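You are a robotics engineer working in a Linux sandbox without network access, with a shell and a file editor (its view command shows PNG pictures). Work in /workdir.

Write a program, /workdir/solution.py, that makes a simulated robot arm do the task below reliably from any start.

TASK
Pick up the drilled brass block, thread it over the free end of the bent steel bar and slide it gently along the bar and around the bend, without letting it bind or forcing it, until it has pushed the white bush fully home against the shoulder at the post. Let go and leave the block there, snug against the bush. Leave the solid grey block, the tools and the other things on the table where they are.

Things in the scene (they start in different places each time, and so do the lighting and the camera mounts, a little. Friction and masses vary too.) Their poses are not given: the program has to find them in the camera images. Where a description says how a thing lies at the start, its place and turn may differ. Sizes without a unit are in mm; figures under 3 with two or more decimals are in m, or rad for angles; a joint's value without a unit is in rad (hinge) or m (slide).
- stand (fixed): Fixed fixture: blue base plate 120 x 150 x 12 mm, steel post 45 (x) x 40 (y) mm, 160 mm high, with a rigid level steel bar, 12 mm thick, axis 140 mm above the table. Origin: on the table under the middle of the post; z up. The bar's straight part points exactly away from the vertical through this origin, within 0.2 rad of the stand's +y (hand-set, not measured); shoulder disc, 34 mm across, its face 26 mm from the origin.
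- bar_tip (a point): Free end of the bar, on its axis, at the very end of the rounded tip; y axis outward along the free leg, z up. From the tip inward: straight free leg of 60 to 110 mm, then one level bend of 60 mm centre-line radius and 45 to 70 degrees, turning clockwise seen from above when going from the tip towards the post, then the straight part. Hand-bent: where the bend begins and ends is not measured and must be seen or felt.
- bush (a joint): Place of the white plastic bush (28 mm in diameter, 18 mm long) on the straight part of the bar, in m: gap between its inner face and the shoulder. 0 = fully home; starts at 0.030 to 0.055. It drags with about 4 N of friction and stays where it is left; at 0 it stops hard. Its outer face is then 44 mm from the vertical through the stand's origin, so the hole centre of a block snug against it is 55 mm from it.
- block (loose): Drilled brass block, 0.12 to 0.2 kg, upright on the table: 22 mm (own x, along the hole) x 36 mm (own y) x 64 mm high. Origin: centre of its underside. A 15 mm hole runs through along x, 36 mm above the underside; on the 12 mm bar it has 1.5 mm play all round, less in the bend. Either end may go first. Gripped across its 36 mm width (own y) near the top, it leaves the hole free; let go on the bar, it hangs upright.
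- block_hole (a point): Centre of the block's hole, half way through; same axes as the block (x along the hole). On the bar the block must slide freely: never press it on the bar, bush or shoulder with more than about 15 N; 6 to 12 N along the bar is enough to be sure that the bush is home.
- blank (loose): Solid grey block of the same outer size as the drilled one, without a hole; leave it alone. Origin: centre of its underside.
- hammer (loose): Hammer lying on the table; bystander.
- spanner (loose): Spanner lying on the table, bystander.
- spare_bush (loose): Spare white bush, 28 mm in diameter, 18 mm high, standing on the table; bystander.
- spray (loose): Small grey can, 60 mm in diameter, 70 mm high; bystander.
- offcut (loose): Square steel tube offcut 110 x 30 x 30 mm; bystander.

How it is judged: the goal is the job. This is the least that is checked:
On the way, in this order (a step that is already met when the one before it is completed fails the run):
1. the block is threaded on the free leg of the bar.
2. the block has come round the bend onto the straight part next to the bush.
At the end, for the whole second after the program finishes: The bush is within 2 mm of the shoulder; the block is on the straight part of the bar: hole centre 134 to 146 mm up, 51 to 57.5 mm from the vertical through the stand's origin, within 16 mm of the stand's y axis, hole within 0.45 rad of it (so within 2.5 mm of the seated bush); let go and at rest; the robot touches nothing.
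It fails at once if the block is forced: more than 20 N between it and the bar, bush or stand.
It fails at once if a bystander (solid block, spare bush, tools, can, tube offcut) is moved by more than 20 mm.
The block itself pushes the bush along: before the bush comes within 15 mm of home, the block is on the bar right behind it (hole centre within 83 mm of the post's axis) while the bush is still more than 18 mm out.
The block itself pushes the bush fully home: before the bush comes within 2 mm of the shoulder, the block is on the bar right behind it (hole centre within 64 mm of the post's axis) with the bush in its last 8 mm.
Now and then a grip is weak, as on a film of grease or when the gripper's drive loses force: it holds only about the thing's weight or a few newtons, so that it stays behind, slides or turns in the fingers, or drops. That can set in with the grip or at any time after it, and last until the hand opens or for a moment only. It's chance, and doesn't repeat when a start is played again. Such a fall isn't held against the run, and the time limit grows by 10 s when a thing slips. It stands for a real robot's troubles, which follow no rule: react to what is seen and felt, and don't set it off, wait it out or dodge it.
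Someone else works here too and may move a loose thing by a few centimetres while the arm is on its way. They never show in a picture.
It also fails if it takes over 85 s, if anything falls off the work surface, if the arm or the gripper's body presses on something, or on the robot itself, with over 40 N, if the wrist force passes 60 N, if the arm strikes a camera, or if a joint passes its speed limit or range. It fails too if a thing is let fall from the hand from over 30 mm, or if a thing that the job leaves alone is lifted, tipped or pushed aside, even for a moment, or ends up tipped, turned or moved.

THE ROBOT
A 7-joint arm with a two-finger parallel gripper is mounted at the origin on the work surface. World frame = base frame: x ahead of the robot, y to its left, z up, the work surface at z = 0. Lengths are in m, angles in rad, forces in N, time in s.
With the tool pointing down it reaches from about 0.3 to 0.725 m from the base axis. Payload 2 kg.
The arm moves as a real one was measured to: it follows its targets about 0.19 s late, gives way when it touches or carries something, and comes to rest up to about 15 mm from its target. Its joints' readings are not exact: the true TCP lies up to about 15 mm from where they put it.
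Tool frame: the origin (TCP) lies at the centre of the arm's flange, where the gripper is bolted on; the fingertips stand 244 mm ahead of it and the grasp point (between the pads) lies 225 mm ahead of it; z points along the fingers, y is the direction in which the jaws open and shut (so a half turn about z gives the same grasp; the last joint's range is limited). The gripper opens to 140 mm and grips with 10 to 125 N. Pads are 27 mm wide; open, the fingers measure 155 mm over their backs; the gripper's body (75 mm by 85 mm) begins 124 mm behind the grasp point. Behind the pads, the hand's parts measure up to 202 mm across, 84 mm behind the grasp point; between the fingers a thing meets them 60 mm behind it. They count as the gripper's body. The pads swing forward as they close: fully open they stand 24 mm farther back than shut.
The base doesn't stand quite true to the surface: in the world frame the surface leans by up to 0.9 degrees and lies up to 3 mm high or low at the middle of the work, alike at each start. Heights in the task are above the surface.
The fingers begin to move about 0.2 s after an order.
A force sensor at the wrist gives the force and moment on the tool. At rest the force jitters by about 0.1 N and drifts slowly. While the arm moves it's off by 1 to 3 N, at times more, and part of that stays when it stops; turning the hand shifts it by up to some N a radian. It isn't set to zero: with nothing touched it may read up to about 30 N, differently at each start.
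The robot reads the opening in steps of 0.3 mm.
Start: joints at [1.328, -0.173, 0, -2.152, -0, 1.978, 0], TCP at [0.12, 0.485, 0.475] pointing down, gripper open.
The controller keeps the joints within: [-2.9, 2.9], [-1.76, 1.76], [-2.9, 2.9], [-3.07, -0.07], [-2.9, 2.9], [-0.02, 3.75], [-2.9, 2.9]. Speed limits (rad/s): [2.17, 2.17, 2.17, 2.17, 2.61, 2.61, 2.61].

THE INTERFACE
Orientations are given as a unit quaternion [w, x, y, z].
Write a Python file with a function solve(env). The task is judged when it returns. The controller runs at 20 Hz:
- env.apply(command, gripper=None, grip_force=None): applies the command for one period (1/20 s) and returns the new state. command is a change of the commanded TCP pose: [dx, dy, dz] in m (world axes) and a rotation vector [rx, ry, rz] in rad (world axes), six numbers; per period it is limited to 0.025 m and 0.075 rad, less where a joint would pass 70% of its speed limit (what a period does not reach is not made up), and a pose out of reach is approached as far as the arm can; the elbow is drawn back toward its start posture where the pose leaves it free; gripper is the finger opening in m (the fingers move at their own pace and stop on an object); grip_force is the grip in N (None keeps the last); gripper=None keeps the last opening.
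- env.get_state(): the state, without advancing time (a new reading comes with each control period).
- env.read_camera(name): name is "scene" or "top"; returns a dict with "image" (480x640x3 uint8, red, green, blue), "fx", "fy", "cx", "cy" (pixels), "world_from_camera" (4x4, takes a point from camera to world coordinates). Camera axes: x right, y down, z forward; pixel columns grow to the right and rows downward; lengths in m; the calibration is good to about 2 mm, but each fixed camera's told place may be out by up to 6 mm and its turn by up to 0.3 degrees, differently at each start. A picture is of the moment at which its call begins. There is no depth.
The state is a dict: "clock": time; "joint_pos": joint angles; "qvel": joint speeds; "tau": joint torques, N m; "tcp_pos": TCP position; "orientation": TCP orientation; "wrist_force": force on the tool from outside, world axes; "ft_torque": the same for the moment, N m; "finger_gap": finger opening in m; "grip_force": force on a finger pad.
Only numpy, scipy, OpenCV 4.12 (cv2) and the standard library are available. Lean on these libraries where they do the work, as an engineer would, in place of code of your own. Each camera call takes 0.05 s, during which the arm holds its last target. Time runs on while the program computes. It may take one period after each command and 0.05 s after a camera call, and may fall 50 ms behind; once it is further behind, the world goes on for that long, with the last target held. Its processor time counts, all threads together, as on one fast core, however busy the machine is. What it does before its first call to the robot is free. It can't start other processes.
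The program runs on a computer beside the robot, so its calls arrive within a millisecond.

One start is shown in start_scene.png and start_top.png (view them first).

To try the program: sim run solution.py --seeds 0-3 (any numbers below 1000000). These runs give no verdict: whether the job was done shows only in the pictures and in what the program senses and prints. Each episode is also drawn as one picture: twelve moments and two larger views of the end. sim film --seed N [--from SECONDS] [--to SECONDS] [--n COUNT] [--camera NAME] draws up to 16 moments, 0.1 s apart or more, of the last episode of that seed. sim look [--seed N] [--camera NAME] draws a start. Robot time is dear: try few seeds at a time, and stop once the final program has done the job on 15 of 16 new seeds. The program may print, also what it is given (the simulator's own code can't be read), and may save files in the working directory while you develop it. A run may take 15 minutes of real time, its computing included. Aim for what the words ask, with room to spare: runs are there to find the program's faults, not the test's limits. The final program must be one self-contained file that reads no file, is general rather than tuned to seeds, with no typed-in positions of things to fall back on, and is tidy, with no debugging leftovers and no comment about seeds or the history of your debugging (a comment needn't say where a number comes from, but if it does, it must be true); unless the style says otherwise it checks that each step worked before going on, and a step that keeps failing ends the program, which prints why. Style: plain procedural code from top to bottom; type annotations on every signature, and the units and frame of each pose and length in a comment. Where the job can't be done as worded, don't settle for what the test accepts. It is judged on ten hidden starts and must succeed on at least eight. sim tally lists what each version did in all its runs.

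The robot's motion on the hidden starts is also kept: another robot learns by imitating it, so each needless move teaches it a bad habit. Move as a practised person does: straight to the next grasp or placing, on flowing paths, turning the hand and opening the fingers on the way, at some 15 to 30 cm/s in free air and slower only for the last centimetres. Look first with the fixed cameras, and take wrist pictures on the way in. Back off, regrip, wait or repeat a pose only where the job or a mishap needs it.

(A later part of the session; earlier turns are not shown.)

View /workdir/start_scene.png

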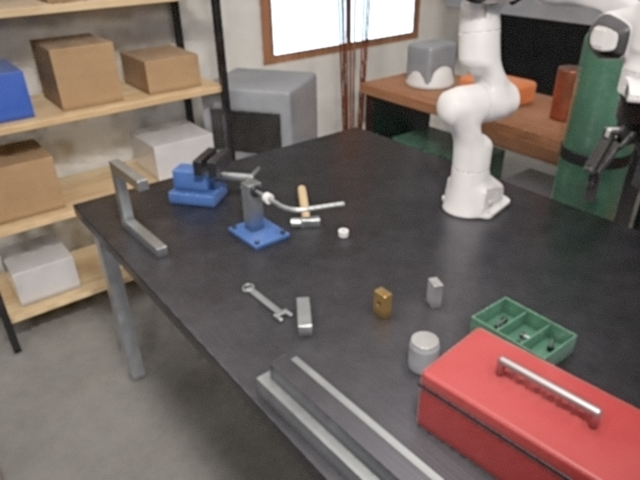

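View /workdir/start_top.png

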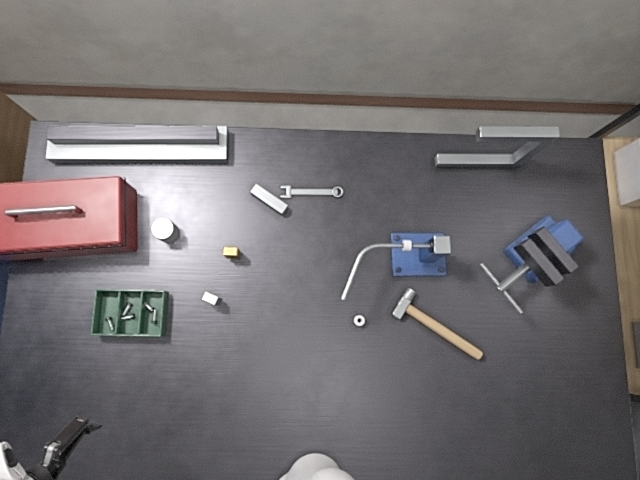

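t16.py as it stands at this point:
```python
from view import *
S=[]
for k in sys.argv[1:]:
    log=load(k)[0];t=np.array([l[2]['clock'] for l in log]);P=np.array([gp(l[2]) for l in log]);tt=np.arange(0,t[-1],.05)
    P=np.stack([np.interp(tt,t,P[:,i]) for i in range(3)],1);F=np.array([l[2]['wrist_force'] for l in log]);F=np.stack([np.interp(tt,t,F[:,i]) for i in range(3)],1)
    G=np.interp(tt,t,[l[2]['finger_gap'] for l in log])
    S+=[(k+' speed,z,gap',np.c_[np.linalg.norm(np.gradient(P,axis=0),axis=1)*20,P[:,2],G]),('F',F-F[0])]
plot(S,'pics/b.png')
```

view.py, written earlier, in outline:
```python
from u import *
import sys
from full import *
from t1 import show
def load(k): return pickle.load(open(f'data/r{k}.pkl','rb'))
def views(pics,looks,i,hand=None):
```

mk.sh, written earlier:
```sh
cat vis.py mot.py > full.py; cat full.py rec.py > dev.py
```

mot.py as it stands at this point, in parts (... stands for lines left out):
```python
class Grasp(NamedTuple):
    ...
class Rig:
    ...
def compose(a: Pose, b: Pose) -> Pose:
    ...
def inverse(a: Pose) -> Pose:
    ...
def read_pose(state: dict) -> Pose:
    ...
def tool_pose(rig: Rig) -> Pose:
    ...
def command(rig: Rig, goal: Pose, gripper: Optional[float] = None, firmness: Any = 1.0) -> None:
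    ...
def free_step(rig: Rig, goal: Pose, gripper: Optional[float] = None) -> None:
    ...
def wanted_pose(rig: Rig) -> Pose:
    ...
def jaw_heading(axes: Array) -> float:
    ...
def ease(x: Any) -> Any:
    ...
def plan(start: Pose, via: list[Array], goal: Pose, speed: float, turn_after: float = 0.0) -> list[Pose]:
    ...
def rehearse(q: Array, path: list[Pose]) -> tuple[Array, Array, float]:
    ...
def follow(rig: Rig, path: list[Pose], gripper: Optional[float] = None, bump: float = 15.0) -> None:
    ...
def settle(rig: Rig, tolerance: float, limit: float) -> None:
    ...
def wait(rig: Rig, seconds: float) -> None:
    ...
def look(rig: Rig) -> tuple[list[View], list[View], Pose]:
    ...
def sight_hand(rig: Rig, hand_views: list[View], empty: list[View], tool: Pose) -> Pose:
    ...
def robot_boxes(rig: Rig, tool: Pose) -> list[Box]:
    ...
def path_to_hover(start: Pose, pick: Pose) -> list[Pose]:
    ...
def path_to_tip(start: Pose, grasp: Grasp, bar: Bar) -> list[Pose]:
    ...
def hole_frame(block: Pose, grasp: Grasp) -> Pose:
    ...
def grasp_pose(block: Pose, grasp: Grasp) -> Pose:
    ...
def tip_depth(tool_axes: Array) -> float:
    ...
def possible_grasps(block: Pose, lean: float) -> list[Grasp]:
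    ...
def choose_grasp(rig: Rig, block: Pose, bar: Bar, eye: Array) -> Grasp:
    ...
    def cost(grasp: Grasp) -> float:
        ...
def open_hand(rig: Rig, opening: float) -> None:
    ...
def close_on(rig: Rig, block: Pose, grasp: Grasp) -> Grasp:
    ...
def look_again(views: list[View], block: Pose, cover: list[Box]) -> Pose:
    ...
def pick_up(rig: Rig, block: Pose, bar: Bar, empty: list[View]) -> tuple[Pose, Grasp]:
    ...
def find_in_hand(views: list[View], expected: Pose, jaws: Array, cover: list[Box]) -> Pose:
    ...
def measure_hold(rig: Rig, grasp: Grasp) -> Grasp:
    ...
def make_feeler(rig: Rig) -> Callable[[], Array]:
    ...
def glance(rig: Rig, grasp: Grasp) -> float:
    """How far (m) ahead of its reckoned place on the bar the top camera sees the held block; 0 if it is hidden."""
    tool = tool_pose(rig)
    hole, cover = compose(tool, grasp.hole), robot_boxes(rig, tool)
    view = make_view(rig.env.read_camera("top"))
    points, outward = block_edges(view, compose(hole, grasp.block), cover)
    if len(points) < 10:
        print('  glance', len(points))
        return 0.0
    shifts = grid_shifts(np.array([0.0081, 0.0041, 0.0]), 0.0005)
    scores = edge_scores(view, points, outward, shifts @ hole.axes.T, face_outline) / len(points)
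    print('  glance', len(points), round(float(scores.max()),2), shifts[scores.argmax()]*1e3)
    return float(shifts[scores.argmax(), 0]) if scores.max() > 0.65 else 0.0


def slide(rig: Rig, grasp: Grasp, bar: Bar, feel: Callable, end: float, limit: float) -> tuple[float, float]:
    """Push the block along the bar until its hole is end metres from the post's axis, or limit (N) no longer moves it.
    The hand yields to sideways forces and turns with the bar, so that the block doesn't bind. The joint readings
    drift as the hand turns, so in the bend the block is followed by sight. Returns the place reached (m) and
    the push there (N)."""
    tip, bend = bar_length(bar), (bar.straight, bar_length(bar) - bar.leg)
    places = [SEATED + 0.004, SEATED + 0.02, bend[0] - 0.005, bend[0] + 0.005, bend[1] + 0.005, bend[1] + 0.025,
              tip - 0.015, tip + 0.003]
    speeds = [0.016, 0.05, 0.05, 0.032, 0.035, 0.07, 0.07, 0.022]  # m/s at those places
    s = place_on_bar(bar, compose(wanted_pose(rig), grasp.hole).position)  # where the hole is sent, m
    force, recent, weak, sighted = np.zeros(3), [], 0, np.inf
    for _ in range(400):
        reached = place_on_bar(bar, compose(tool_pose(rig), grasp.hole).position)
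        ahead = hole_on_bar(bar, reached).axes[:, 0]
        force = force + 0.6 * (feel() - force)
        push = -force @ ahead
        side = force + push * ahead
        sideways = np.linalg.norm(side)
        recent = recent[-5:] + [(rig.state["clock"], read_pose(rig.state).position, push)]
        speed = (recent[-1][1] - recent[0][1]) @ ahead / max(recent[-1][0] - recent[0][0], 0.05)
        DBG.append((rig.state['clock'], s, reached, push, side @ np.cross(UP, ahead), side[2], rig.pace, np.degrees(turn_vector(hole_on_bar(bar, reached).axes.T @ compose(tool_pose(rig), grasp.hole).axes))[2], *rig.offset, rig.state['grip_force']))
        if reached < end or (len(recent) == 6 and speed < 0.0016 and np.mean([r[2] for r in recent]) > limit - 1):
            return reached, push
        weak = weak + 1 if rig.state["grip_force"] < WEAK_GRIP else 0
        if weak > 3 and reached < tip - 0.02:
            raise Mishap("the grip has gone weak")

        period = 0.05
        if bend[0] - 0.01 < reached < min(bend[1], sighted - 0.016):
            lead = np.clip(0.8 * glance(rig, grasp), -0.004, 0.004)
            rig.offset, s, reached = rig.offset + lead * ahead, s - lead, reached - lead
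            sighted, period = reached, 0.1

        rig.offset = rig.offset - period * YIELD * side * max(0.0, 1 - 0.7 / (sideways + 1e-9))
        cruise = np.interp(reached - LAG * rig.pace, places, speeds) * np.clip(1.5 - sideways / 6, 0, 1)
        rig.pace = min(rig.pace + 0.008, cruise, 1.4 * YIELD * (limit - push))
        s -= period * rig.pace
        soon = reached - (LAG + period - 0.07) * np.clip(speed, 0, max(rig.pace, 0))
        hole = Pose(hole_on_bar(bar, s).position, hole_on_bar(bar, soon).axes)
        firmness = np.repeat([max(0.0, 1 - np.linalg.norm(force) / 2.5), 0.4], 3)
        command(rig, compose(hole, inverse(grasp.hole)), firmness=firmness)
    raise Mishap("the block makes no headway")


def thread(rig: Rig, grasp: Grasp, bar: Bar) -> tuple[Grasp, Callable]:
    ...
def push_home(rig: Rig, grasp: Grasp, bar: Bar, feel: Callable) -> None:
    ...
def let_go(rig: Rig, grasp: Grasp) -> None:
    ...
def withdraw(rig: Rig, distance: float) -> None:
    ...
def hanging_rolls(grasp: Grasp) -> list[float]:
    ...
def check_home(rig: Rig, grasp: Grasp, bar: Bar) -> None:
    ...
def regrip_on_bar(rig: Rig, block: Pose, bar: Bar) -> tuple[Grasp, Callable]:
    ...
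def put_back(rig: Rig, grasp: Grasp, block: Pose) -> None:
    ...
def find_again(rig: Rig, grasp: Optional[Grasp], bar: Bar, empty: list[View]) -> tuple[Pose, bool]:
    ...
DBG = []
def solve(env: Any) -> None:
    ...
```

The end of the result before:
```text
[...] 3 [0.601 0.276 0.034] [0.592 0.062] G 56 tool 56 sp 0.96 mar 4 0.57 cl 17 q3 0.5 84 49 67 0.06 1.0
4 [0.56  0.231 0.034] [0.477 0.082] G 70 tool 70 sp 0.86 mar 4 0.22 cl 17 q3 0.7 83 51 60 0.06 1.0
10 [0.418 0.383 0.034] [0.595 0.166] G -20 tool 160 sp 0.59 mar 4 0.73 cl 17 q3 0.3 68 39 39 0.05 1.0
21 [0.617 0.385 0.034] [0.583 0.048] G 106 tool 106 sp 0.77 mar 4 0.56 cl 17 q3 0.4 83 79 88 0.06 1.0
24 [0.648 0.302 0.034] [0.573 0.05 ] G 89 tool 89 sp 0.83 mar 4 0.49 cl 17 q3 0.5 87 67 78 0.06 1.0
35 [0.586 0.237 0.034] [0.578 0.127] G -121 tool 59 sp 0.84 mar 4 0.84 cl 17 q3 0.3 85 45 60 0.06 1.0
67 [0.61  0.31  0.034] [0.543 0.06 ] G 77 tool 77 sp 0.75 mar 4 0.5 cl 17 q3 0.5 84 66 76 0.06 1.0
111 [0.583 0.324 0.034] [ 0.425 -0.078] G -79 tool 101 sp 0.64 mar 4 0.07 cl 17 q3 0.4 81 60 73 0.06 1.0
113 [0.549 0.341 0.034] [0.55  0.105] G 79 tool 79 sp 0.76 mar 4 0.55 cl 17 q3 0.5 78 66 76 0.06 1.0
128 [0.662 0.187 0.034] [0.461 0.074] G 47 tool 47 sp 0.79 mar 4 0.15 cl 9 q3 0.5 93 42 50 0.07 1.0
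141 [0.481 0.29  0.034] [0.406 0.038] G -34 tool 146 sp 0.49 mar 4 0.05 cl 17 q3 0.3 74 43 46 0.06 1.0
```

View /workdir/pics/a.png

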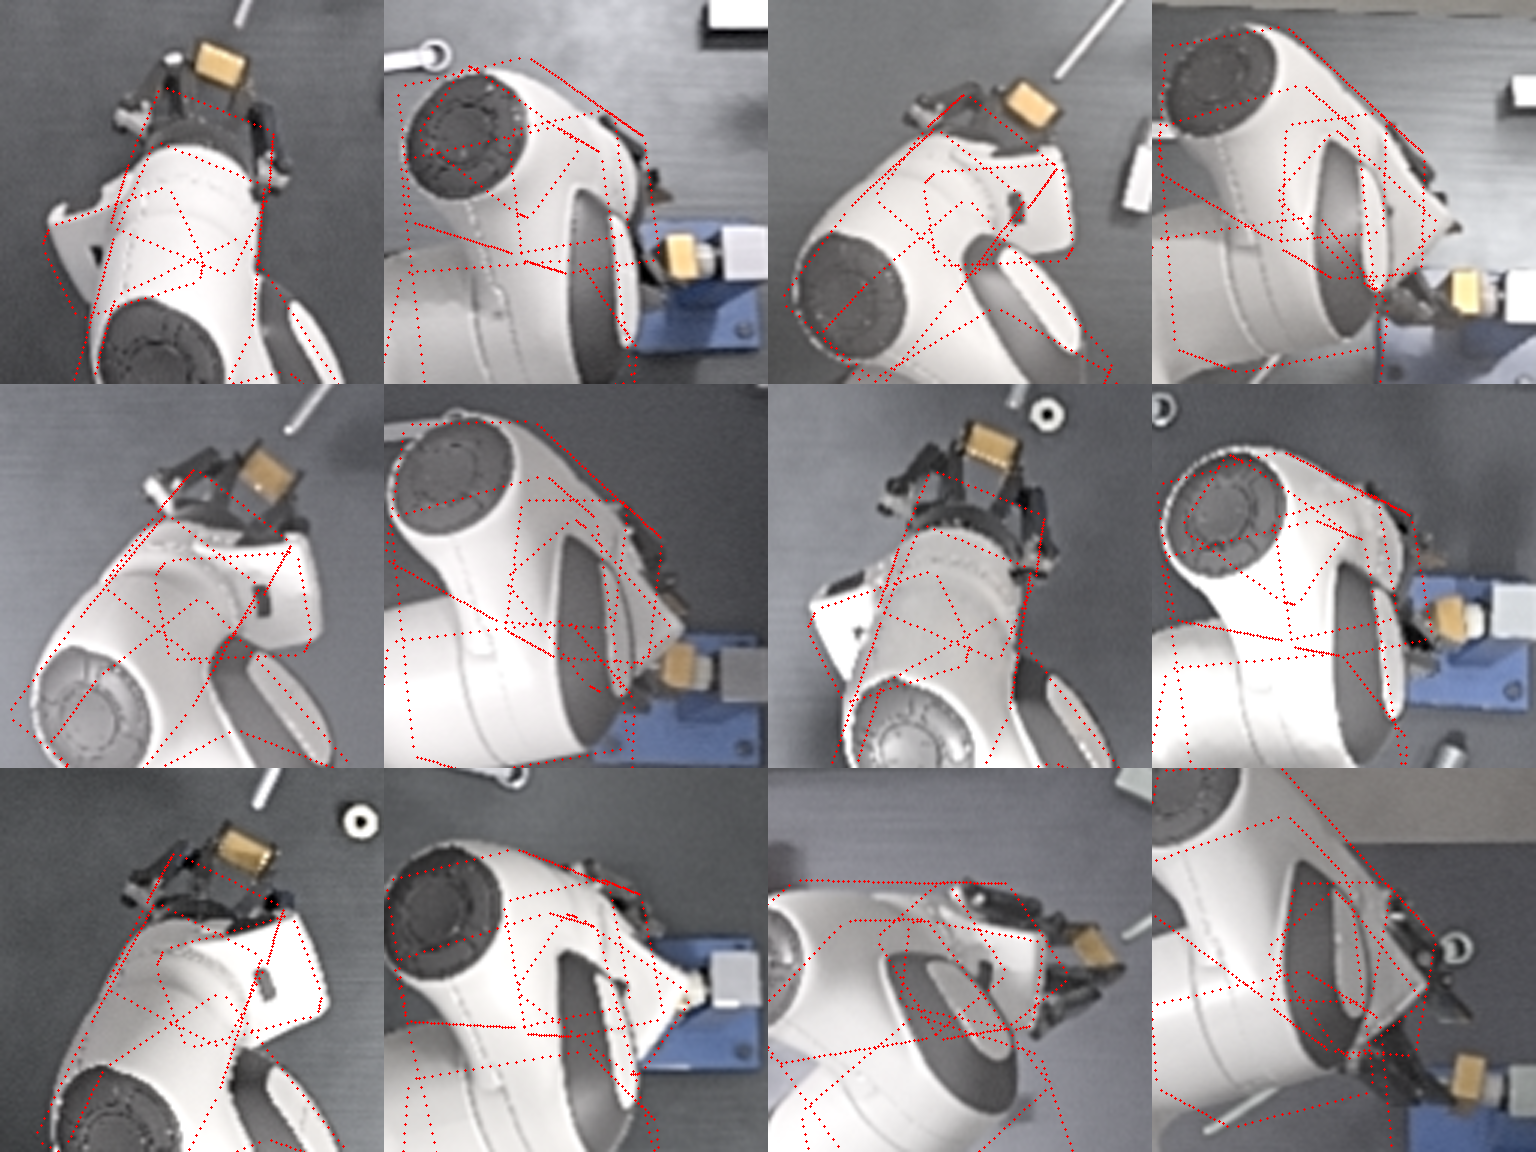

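```bash
cd /workdir; python3 - <<'E'
s=open('mot.py').read()
s=s.replace("grid_shifts(np.array([0.0081, 0.0041, 0.0]), 0.0005)","grid_shifts(np.array([0.0141, 0.0041, 0.0]), 0.0005) - [0.008, 0, 0]")
s=s.replace('''        if bend[0] - 0.01 < reached < min(bend[1], sighted - 0.016):
            lead = np.clip(0.8 * glance(rig, grasp), -0.004, 0.004)
''','''        if SEATED + 0.012 < reached < min(bend[1], sighted - 0.016):
            lead = 0.8 * glance(rig, grasp)
            if lead < -0.007:
                raise Mishap("the block stayed behind in the fingers")
''').replace("so in the bend the block is followed by sight","so from the bend on the block is followed by sight")
open('mot.py','w').write(s)
E
cat > fault.py <<'E'

import os
_mode=open('mode.txt').read().split()
_f={'n':0,'fired':False,'on':False}
_command=command
_oh=open_hand
def open_hand(rig,o):
    _f['on']=False; return _oh(rig,o)
_apply=_Env.apply
def _ap(s,c,g=None,f=None):
    if _f['on']:
        _f['n']+=1; g=0.038 if (_f['mode']=='bar' or _f['n']<8) else 0.0
    st=_apply(s,c,g,f)
    if _f['on']: st=dict(st,grip_force=40.)
    return st
_Env.apply=_ap
_mh=measure_hold
def measure_hold(rig,grasp):
    g=_mh(rig,grasp)
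    if _f['mode']=='aim': rig.offset=rig.offset+[0,0,.008]
    if _f['mode']=='back' and not _f['fired']: _f['fired']=True; raise Mishap('TEST')
    return g
def command(rig,goal,gripper=None,firmness=1.0):
    if 'mode' not in _f:
        _f['mode']=_mode[0]; open('mode.txt','w').write(' '.join(_mode[1:])); print('MODE',_f['mode'])
    m=_f['mode'];p=tool_pose(rig).position
    if not _f['fired'] and rig.width:
        if (m=='lift') or (m=='drop' and p[2]>.15 and p[1]<.17) or (m=='bar' and rig.threaded and DBG[-1][2]<.12) or (m=='tip' and DBG and len(DBG)==2):
            _f['fired']=_f['on']=True; print('FIRED',rig.state['clock'])
    _command(rig,goal,gripper,firmness)
E
sh mk.sh; cat dev.py fault.py > dev2.py; for x in "16 drop" "19 lift" "20 bar" "21 aim" "22 tip" "23 back"; do set -- $x; echo $2 > mode.txt; sim run dev2.py --seeds $1 | grep -v -e glance -e inhand; done
```

```text
seed 16: ran (30.53 s, 0.48 s of it while the program computed)
  peaks (forces smoothed over 0.04 s; joint_speed as a share of its limit): {'wrist_N': 9.6, 'joint_speed': 0.47}; upsets: ['block was moved 20 mm at 2.3 s']
  printed:
    key 802009
    [ 0.634 -0.263  1.601  0.128  1.163  0.103] [0.604 0.166 0.036] [-3.283 -7.997  0.   ]
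    MODE drop
    hover [-10.375  -3.92   -4.452] [0.624 0.163 0.036] [20.    -2.921  0.021]
    FIRED 6.15
    At 6.8 s the block slipped out of the fingers.
    found [0.491 0.124 0.016] [ 0. -1. -0.] False
    hover [-11.765  -0.834   0.087] [0.495 0.133 0.016] [ 4.156  8.73  -0.001]
    held [ 1.809 -3.677  7.085] [ 0.044 -0.197 -0.115]
    thread 16.05 11.364428120748393 5.620458654997666
    held [-0.011 -0.61   3.277] [-0.077 -0.38   0.203]
    thread 18.7 -0.23557187925160594 -0.15855439378043548
    home 25.7 54.0 8.690162235879434
    gap 1.4000000000000055 0.7666199441049613 0.13830648821837624
    Done: the bush is home and the block hangs against it.
    weak at [6.75 7.1 ] 0.0 8 gaps [(3.2, 0.15), (7.9, 0.25), (9.4, 0.15), (14.3, 0.15), (16.8, 0.15), (20.6, 0.1), (21.1, 0.1), (21.6, 0.1), (22.0, 0.1), (22.6, 0.1), (23.0, 0.1), (23.4, 0.1), (23.7, 0.1), (24.3, 0.1)]
seed 16 drawn, picture: /workdir/pics/film_50_16.png
1 run
seed 19: ran (19.87 s, 0.27 s of it while the program computed)
  peaks (forces smoothed over 0.04 s; joint_speed as a share of its limit): {'wrist_N': 8.45, 'joint_speed': 0.47}
  printed:
    key 593001
    [ 0.574 -0.283  1.444  0.149  1.026  0.097] [0.584 0.323 0.033] [3.219 3.2   0.   ]
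    MODE lift
    hover [-4.491  5.982 -7.527] [0.584 0.323 0.033] [-0.082 -0.246  0.002]
    FIRED 4.6167
    held [ -0.23    4.249 -12.734] [ 0.053  0.874 -0.334]
    thread 9.4667 0.6581988717643261 0.028669956021349554
    home 17.1667 50.0 8.497346688809486
    gap 0.0 0.7383235193067982 0.13757847540550291
    Done: the bush is home and the block hangs against it.
    weak at None  0 gaps [(2.8, 0.15), (7.5, 0.15), (11.3, 0.1), (11.8, 0.1), (12.3, 0.1), (12.8, 0.1), (13.2, 0.1), (13.6, 0.1), (14.0, 0.1), (14.3, 0.1), (15.1, 0.1)]
seed 19 drawn, picture: /workdir/pics/film_51_19.png
1 run
seed 20: ran (25.6 s, 0.25 s of it while the program computed)
  peaks (forces smoothed over 0.04 s; joint_speed as a share of its limit): {'wrist_N': 9.05, 'joint_speed': 0.43}; upsets: ['block was moved 26 mm at 1.7 s']
  printed:
    key 1555666
    [ 0.567 -0.235  1.541  0.132  1.212  0.064] [0.481 0.241 0.033] [1.691 0.585 0.   ]
    MODE bar
    hover [-8.318 -1.143 -5.425] [0.46  0.256 0.033] [-21.561  14.796  -0.064]
    held [-0.218 -3.226  0.985] [ 0.175  0.742 -0.136]
    thread 8.45 0.8078528277112307 0.3115615981371266
    FIRED 12.15
    home 15.75 47.400000000000006 8.426972913639457
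    gap 43.8 0.7331080156214097 0.13523041060383956
    At 17.1 s the block hangs 44 mm short of home.
    found [ 0.57  -0.131  0.134] [-0.002  0.007  1.   ] True
    home 22.9 55.0 8.664467018168653
    gap 0.800000000000002 0.7852347564697266 0.13846149143604156
    Done: the bush is home and the block hangs against it.
    weak at None  0 gaps [(2.6, 0.15), (6.8, 0.15), (9.8, 0.1), (10.4, 0.1), (10.9, 0.1), (11.2, 0.1), (11.8, 0.1), (12.2, 0.1), (12.6, 0.1), (12.8, 0.1), (13.2, 0.1), (17.0, 0.15), (17.5, 0.15), (19.8, 0.1), (21.0, 0.1), (21.6, 0.1)]
seed 20 drawn, picture: /workdir/pics/film_52_20.png
1 run
seed 21: ran (22.02 s, 0.28 s of it while the program computed)
  peaks (forces smoothed over 0.04 s; joint_speed as a share of its limit): {'wrist_N': 8.91, 'joint_speed': 0.51}
  printed:
    key 900821
    [ 0.614 -0.097  1.571  0.159  0.842  0.079] [0.66  0.227 0.035] [3.49  2.797 0.   ]
    MODE aim
    hover [-2.338  2.925 -9.816] [0.66  0.226 0.035] [ 0.098 -0.563 -0.003]
    held [-1.39   9.736 -0.736] [-0.11  -0.723  0.294]
    thread 9.775 14.252930784008576 5.697791438443635
    held [-2.577 -3.598 -8.951] [ 0.096 -0.212  0.214]
    thread 12.375 -0.14706921599144662 -0.0510214755449987
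    home 19.325 51.2 8.519505300135096
    gap 0.0 0.8039579293162552 0.13661450403498296
    Done: the bush is home and the block hangs against it.
    weak at None  0 gaps [(3.3, 0.15), (7.8, 0.15), (10.4, 0.15), (13.9, 0.1), (14.4, 0.1), (14.9, 0.1), (15.4, 0.1), (15.8, 0.1), (16.2, 0.1), (16.5, 0.1), (17.2, 0.1), (17.8, 0.1)]
seed 21 drawn, picture: /workdir/pics/film_53_21.png
1 run
seed 22: ran (35.39 s, 0.49 s of it while the program computed)
  peaks (forces smoothed over 0.04 s; joint_speed as a share of its limit): {'wrist_N': 16.06, 'joint_speed': 0.52}
  printed:
    key 601313
    [ 0.596 -0.306  1.567  0.16   1.159  0.101] [0.661 0.134 0.035] [ 1.677 -2.733  0.   ]
    MODE tip
    hover [-8.602  1.468 -4.622] [0.661 0.133 0.035] [-0.228 -1.157 -0.01 ]
    held [-0.334 -2.877 -3.225] [-0.007  0.06   0.042]
    FIRED 8.0583
    At 8.7 s the block slipped out of the fingers.
    found [ 0.432 -0.097  0.02 ] [-0. -1.  0.] False
    hover [-9.148 -1.684 -3.781] [ 0.431 -0.096  0.02 ] [-0.186  0.556  0.02 ]
    held [ 1.214 -0.388 -2.389] [-0.264 -0.435 -0.399]
    thread 19.5167 11.347947136409687 7.177059256562412
    held [0.289 0.117 0.193] [-0.298 -0.261 -0.224]
    thread 22.6167 -0.45205286359034647 1.104005385849528
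    home 30.5667 46.800000000000004 8.521837330130799
    gap 1.600000000000004 0.760606422852934 0.13748878461785352
    Done: the bush is home and the block hangs against it.
    weak at [8.658 8.958] 0.0 4 gaps [(3.5, 0.15), (7.4, 0.15), (9.8, 0.26), (10.7, 0.15), (18.1, 0.15), (20.2, 0.15), (24.4, 0.1), (25.0, 0.1), (25.5, 0.1), (26.0, 0.1), (26.4, 0.1), (26.8, 0.1), (27.2, 0.1), (27.6, 0.1), (27.9, 0.1), (28.3, 0.1)]
seed 22 drawn, picture: /workdir/pics/film_54_22.png
1 run
seed 23: ran (29.32 s, 0.38 s of it while the program computed)
  peaks (forces smoothed over 0.04 s; joint_speed as a share of its limit): {'wrist_N': 8.96, 'joint_speed': 0.54}; upsets: ['block was moved 27 mm at 1.8 s']
  printed:
    key 1897811
    [ 0.59  -0.094  1.595  0.155  0.868  0.068] [0.534 0.276 0.033] [ 1.859 -1.993  0.   ]
    MODE back
    hover [-4.542 -5.128 -5.159] [0.556 0.293 0.033] [21.323 17.046 -0.001]
    held [-1.855 -0.093 -0.169] [ 0.018  0.695 -0.012]
    At 7.8 s TEST.
    found [0.559 0.298 0.036] [0. 0. 1.] False
    hover [-3.619 -2.45  -5.67 ] [0.56  0.296 0.036] [ 1.287 -1.588  0.005]
    held [-3.695 -2.96  -3.197] [0.03  0.423 0.025]
    thread 19.825 0.4995499656438307 0.18004803435674926
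    home 26.625 54.6 8.667795279717643
    gap 1.600000000000004 0.7636198904000077 0.13730316002236878
    Done: the bush is home and the block hangs against it.
    weak at None  0 gaps [(2.7, 0.15), (7.7, 0.15), (13.2, 0.26), (13.7, 0.15), (18.2, 0.15), (21.2, 0.1), (21.6, 0.1), (22.1, 0.1), (22.7, 0.1), (23.1, 0.1), (23.4, 0.1), (23.7, 0.1), (24.4, 0.1), (25.1, 0.1)]
seed 23 drawn, picture: /workdir/pics/film_55_23.png
1 run
```

```bash
cd /workdir; python3 view.py 802009 601313; sim film --seed 22 --from 9 --to 19.6 --n 12 --camera scene; echo bar > mode.txt; sim run dev2.py --seeds 20 | grep -e glance -e FIRED -e At
```

View /workdir/pics/a.png

View /workdir/pics/film_54_22.png

View /workdir/pics/p.png

```text
picture: /workdir/pics/part_2_22.png
      glance 34 0.73 [-1.   2.5 -0. ]
      glance 34 0.77 [ 0.  0. -0.]
      glance 34 0.77 [ 0.  0. -0.]
      glance 32 0.77 [-1.  -2.5 -0. ]
      glance 31 0.81 [-0.5 -4.  -0. ]
      glance 30 0.83 [ 0. -4. -0.]
    FIRED 14.9417
      glance 31 0.86 [ 0.  -2.5 -0. ]
      glance 30 0.64 [-17.5   4.   -0. ]
      glance 29 0.32 [-17.   -3.5  -0. ]
    At 20.1 s the block hangs 44 mm short of home.
      glance 29 0.8 [ 0.   2.5 -0. ]
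      glance 29 0.81 [ 0.  -2.5 -0. ]
      glance 29 0.81 [ 0.  -2.5 -0. ]
```

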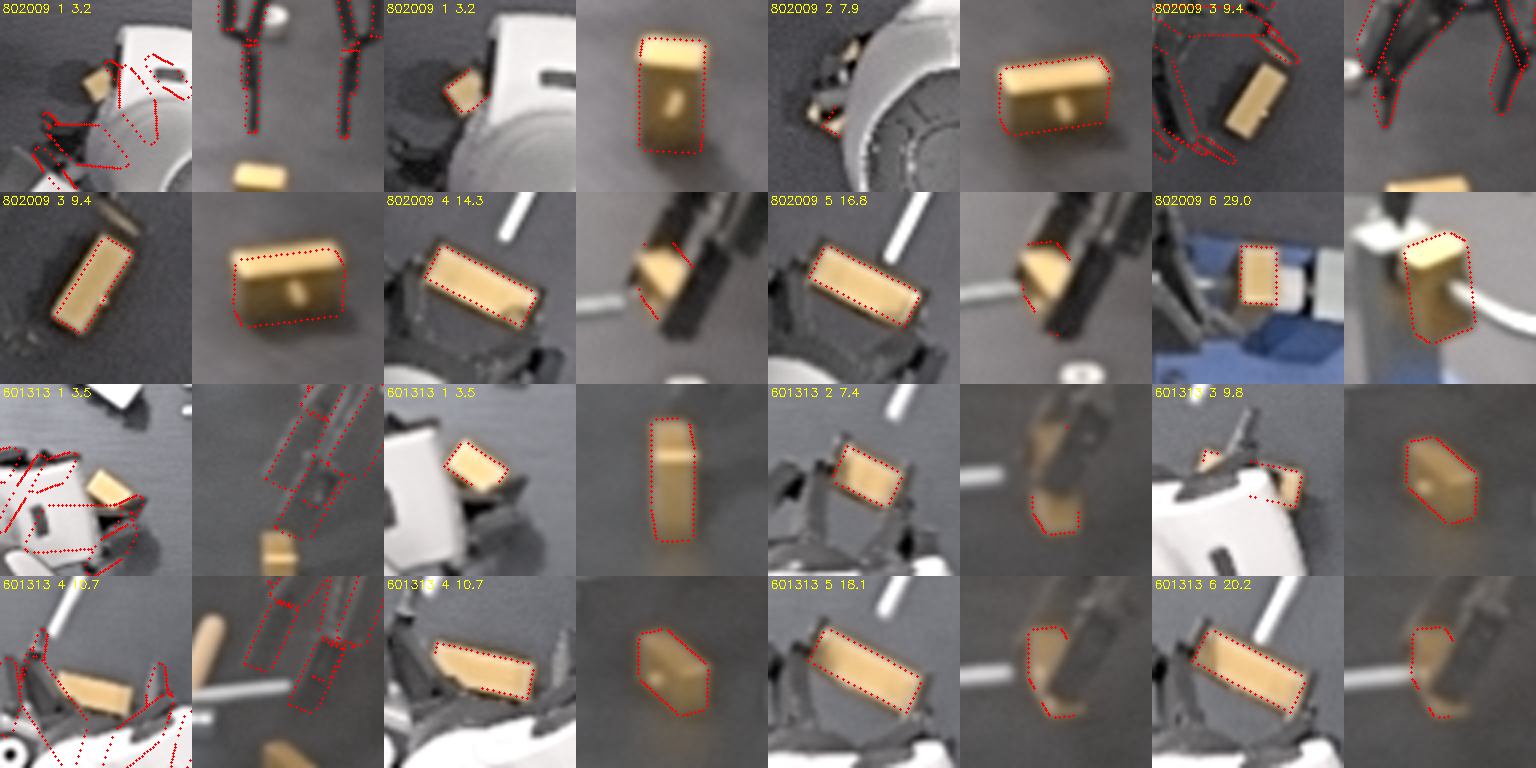

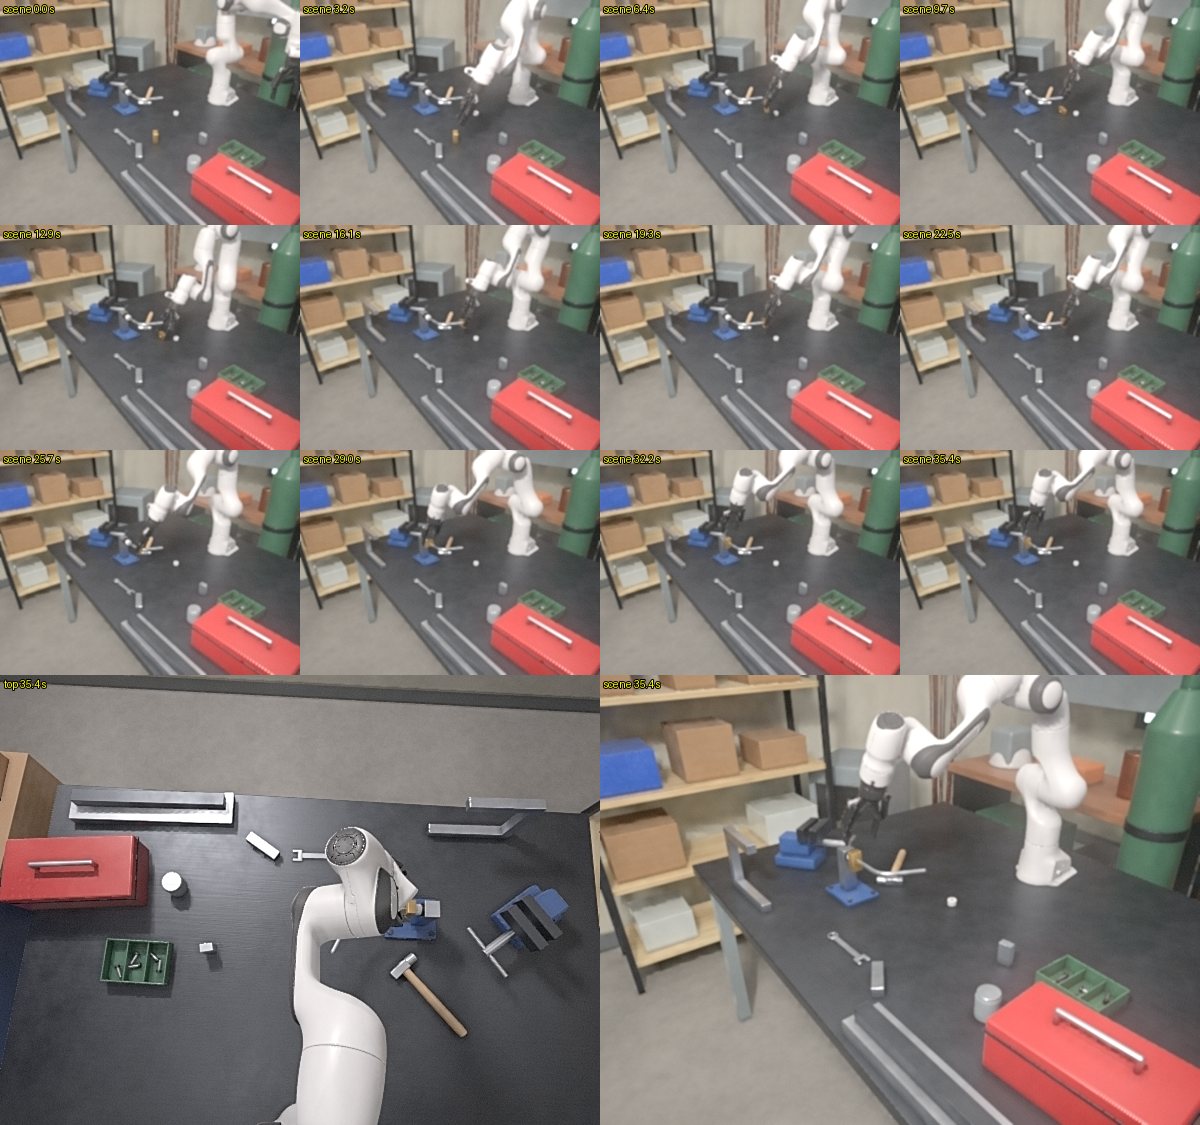

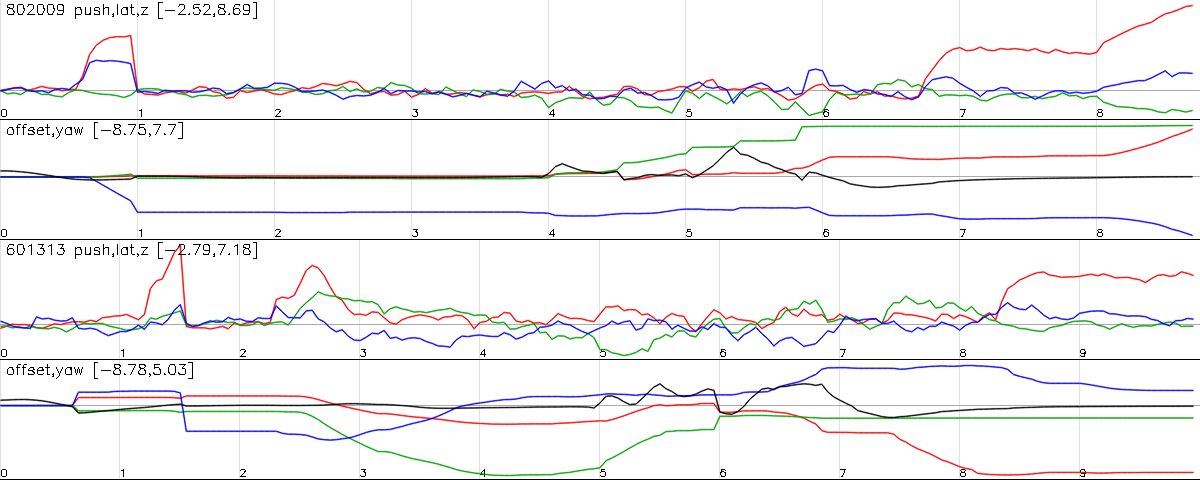

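```bash
cd /workdir; python3 t16.py 601313; python3 - <<'E'
from view import *
log=load(601313)[0]
for c,g,s in log:
    if 10.5<s['clock']<18.2 and round(s['clock']*20)%4==0: print(round(s['clock'],1),gp(s),np.degrees(jaw_heading(read_pose(s).axes)).round(),s['wrist_force']-log[0][2]['wrist_force'],s['joint_pos'].round(2),round(s['finger_gap'],3))
E
```

View /workdir/pics/b.png

```text
10.6 [ 0.456 -0.087  0.136] -14.0 [3.484 4.354 0.325] [ 0.13 -0.45 -0.44 -2.89 -0.66  2.89  0.54] 0.09
10.8 [ 0.445 -0.092  0.125] -11.0 [-0.598 -0.099 -0.16 ] [ 0.12 -0.45 -0.52 -2.94 -0.68  2.97  0.44] 0.09
11.0 [ 0.44  -0.093  0.122] -10.0 [ 0.267  1.265 -0.594] [ 0.11 -0.46 -0.52 -2.96 -0.7   2.98  0.42] 0.09
11.2 [ 0.439 -0.092  0.119] -9.0 [0.515 1.223 0.372] [ 0.08 -0.44 -0.51 -2.98 -0.74  3.04  0.42] 0.09
11.4 [ 0.436 -0.093  0.106] -8.0 [0.627 1.21  0.272] [-0.   -0.38 -0.46 -2.99 -0.78  3.13  0.46] 0.09
11.6 [ 0.434 -0.091  0.09 ] -9.0 [-0.166  1.942 -0.376] [-0.11 -0.3  -0.35 -2.99 -0.82  3.21  0.51] 0.09
11.8 [ 0.433 -0.092  0.076] -9.0 [ 1.457  0.423 -0.161] [-0.29 -0.23 -0.16 -2.99 -0.83  3.27  0.54] 0.09
12.0 [ 0.434 -0.092  0.065] -9.0 [-0.519  0.946 -0.2  ] [-0.49 -0.18  0.06 -2.98 -0.77  3.33  0.52] 0.09
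12.2 [ 0.439 -0.094  0.056] -10.0 [ 0.137  0.563 -0.191] [-0.62 -0.14  0.22 -2.98 -0.63  3.37  0.42] 0.09
12.4 [ 0.44  -0.094  0.047] -10.0 [-0.224  0.453 -0.015] [-0.69 -0.1   0.33 -2.99 -0.47  3.4   0.3 ] 0.09
12.6 [ 0.44  -0.093  0.039] -10.0 [ 0.599  0.653 -0.28 ] [-0.72 -0.06  0.38 -3.   -0.35  3.43  0.21] 0.09
12.8 [ 0.439 -0.093  0.034] -10.0 [ 0.298  0.874 -0.489] [-0.72 -0.04  0.41 -3.   -0.28  3.45  0.15] 0.09
13.0 [ 0.439 -0.093  0.032] -9.0 [ 0.263  0.989 -0.232] [-0.72 -0.03  0.41 -3.   -0.26  3.46  0.13] 0.09
13.2 [ 0.439 -0.093  0.032] -10.0 [-0.077  1.011 -0.164] [-0.72 -0.03  0.41 -3.   -0.26  3.46  0.13] 0.066
13.4 [ 0.439 -0.093  0.033] -9.0 [0.129 1.401 0.319] [-0.72 -0.03  0.41 -3.   -0.26  3.46  0.13] 0.062
13.6 [ 0.439 -0.093  0.033] -9.0 [0.434 1.027 0.056] [-0.72 -0.03  0.41 -3.   -0.26  3.46  0.13] 0.062
13.8 [ 0.44  -0.091  0.035] -9.0 [-0.285  2.251 -1.629] [-0.72 -0.03  0.4  -3.   -0.31  3.46  0.16] 0.062
14.0 [ 0.439 -0.093  0.041] -9.0 [ 0.158  0.712 -1.583] [-0.71 -0.06  0.34 -3.   -0.43  3.45  0.24] 0.062
14.2 [ 0.435 -0.095  0.048] -9.0 [-0.556  0.843 -0.845] [-0.66 -0.1   0.25 -3.   -0.56  3.41  0.34] 0.062
14.4 [ 0.435 -0.096  0.057] -9.0 [ 0.116  0.992 -1.769] [-0.55 -0.14  0.12 -2.99 -0.67  3.37  0.43] 0.062
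14.6 [ 0.436 -0.097  0.066] -10.0 [ 1.079  1.091 -1.959] [-0.41 -0.18 -0.03 -2.98 -0.72  3.32  0.47] 0.062
14.8 [ 0.437 -0.097  0.074] -10.0 [ 0.136  1.257 -1.349] [-0.29 -0.21 -0.15 -2.98 -0.73  3.28  0.47] 0.062
15.0 [ 0.438 -0.095  0.081] -10.0 [ 0.4    1.849 -2.441] [-0.19 -0.25 -0.24 -2.98 -0.73  3.23  0.47] 0.062
15.2 [ 0.439 -0.095  0.089] -10.0 [ 0.987  0.673 -1.892] [-0.13 -0.28 -0.3  -2.98 -0.73  3.19  0.47] 0.062
15.4 [ 0.439 -0.095  0.096] -10.0 [-0.047  0.263 -1.115] [-0.08 -0.32 -0.34 -2.98 -0.71  3.15  0.46] 0.062
15.6 [ 0.439 -0.095  0.103] -10.0 [-0.06   0.874 -0.934] [-0.04 -0.36 -0.37 -2.98 -0.69  3.12  0.44] 0.062
15.8 [ 0.439 -0.095  0.11 ] -10.0 [ 0.876  0.912 -2.057] [-0.01 -0.39 -0.39 -2.98 -0.67  3.08  0.42] 0.062
16.0 [ 0.438 -0.095  0.117] -10.0 [ 0.778  1.442 -1.626] [ 0.01 -0.43 -0.41 -2.98 -0.65  3.04  0.41] 0.062
16.2 [ 0.438 -0.094  0.125] -10.0 [ 0.444  0.02  -2.008] [ 0.03 -0.46 -0.42 -2.97 -0.64  2.99  0.4 ] 0.062
16.4 [ 0.438 -0.093  0.133] -11.0 [-0.007  1.832 -2.016] [ 0.04 -0.5  -0.42 -2.97 -0.62  2.94  0.4 ] 0.062
16.6 [ 0.437 -0.092  0.14 ] -11.0 [-0.095  1.425 -1.488] [ 0.06 -0.53 -0.42 -2.96 -0.6   2.89  0.4 ] 0.062
16.8 [ 0.435 -0.089  0.148] -12.0 [ 0.369  1.411 -1.554] [ 0.07 -0.57 -0.4  -2.95 -0.58  2.84  0.4 ] 0.062
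17.0 [ 0.432 -0.081  0.156] -13.0 [-0.461 -0.278 -0.898] [ 0.08 -0.6  -0.37 -2.95 -0.56  2.78  0.43] 0.062
17.2 [ 0.428 -0.067  0.163] -14.0 [ 0.365 -0.854 -0.793] [ 0.09 -0.64 -0.31 -2.95 -0.54  2.73  0.5 ] 0.062
17.4 [ 0.423 -0.045  0.165] -17.0 [-0.455  2.28  -2.596] [ 0.09 -0.67 -0.23 -2.96 -0.52  2.7   0.61] 0.062
17.6 [ 0.424 -0.029  0.162] -20.0 [ 0.736  1.628 -1.222] [ 0.09 -0.65 -0.15 -2.97 -0.52  2.71  0.73] 0.062
17.8 [ 0.434 -0.032  0.158] -23.0 [ 0.383  1.508 -1.11 ] [ 0.03 -0.59 -0.09 -2.95 -0.54  2.76  0.82] 0.062
18.0 [ 0.442 -0.038  0.153] -24.0 [-0.196  1.207 -1.969] [-0.   -0.54 -0.07 -2.93 -0.56  2.78  0.85] 0.062
```

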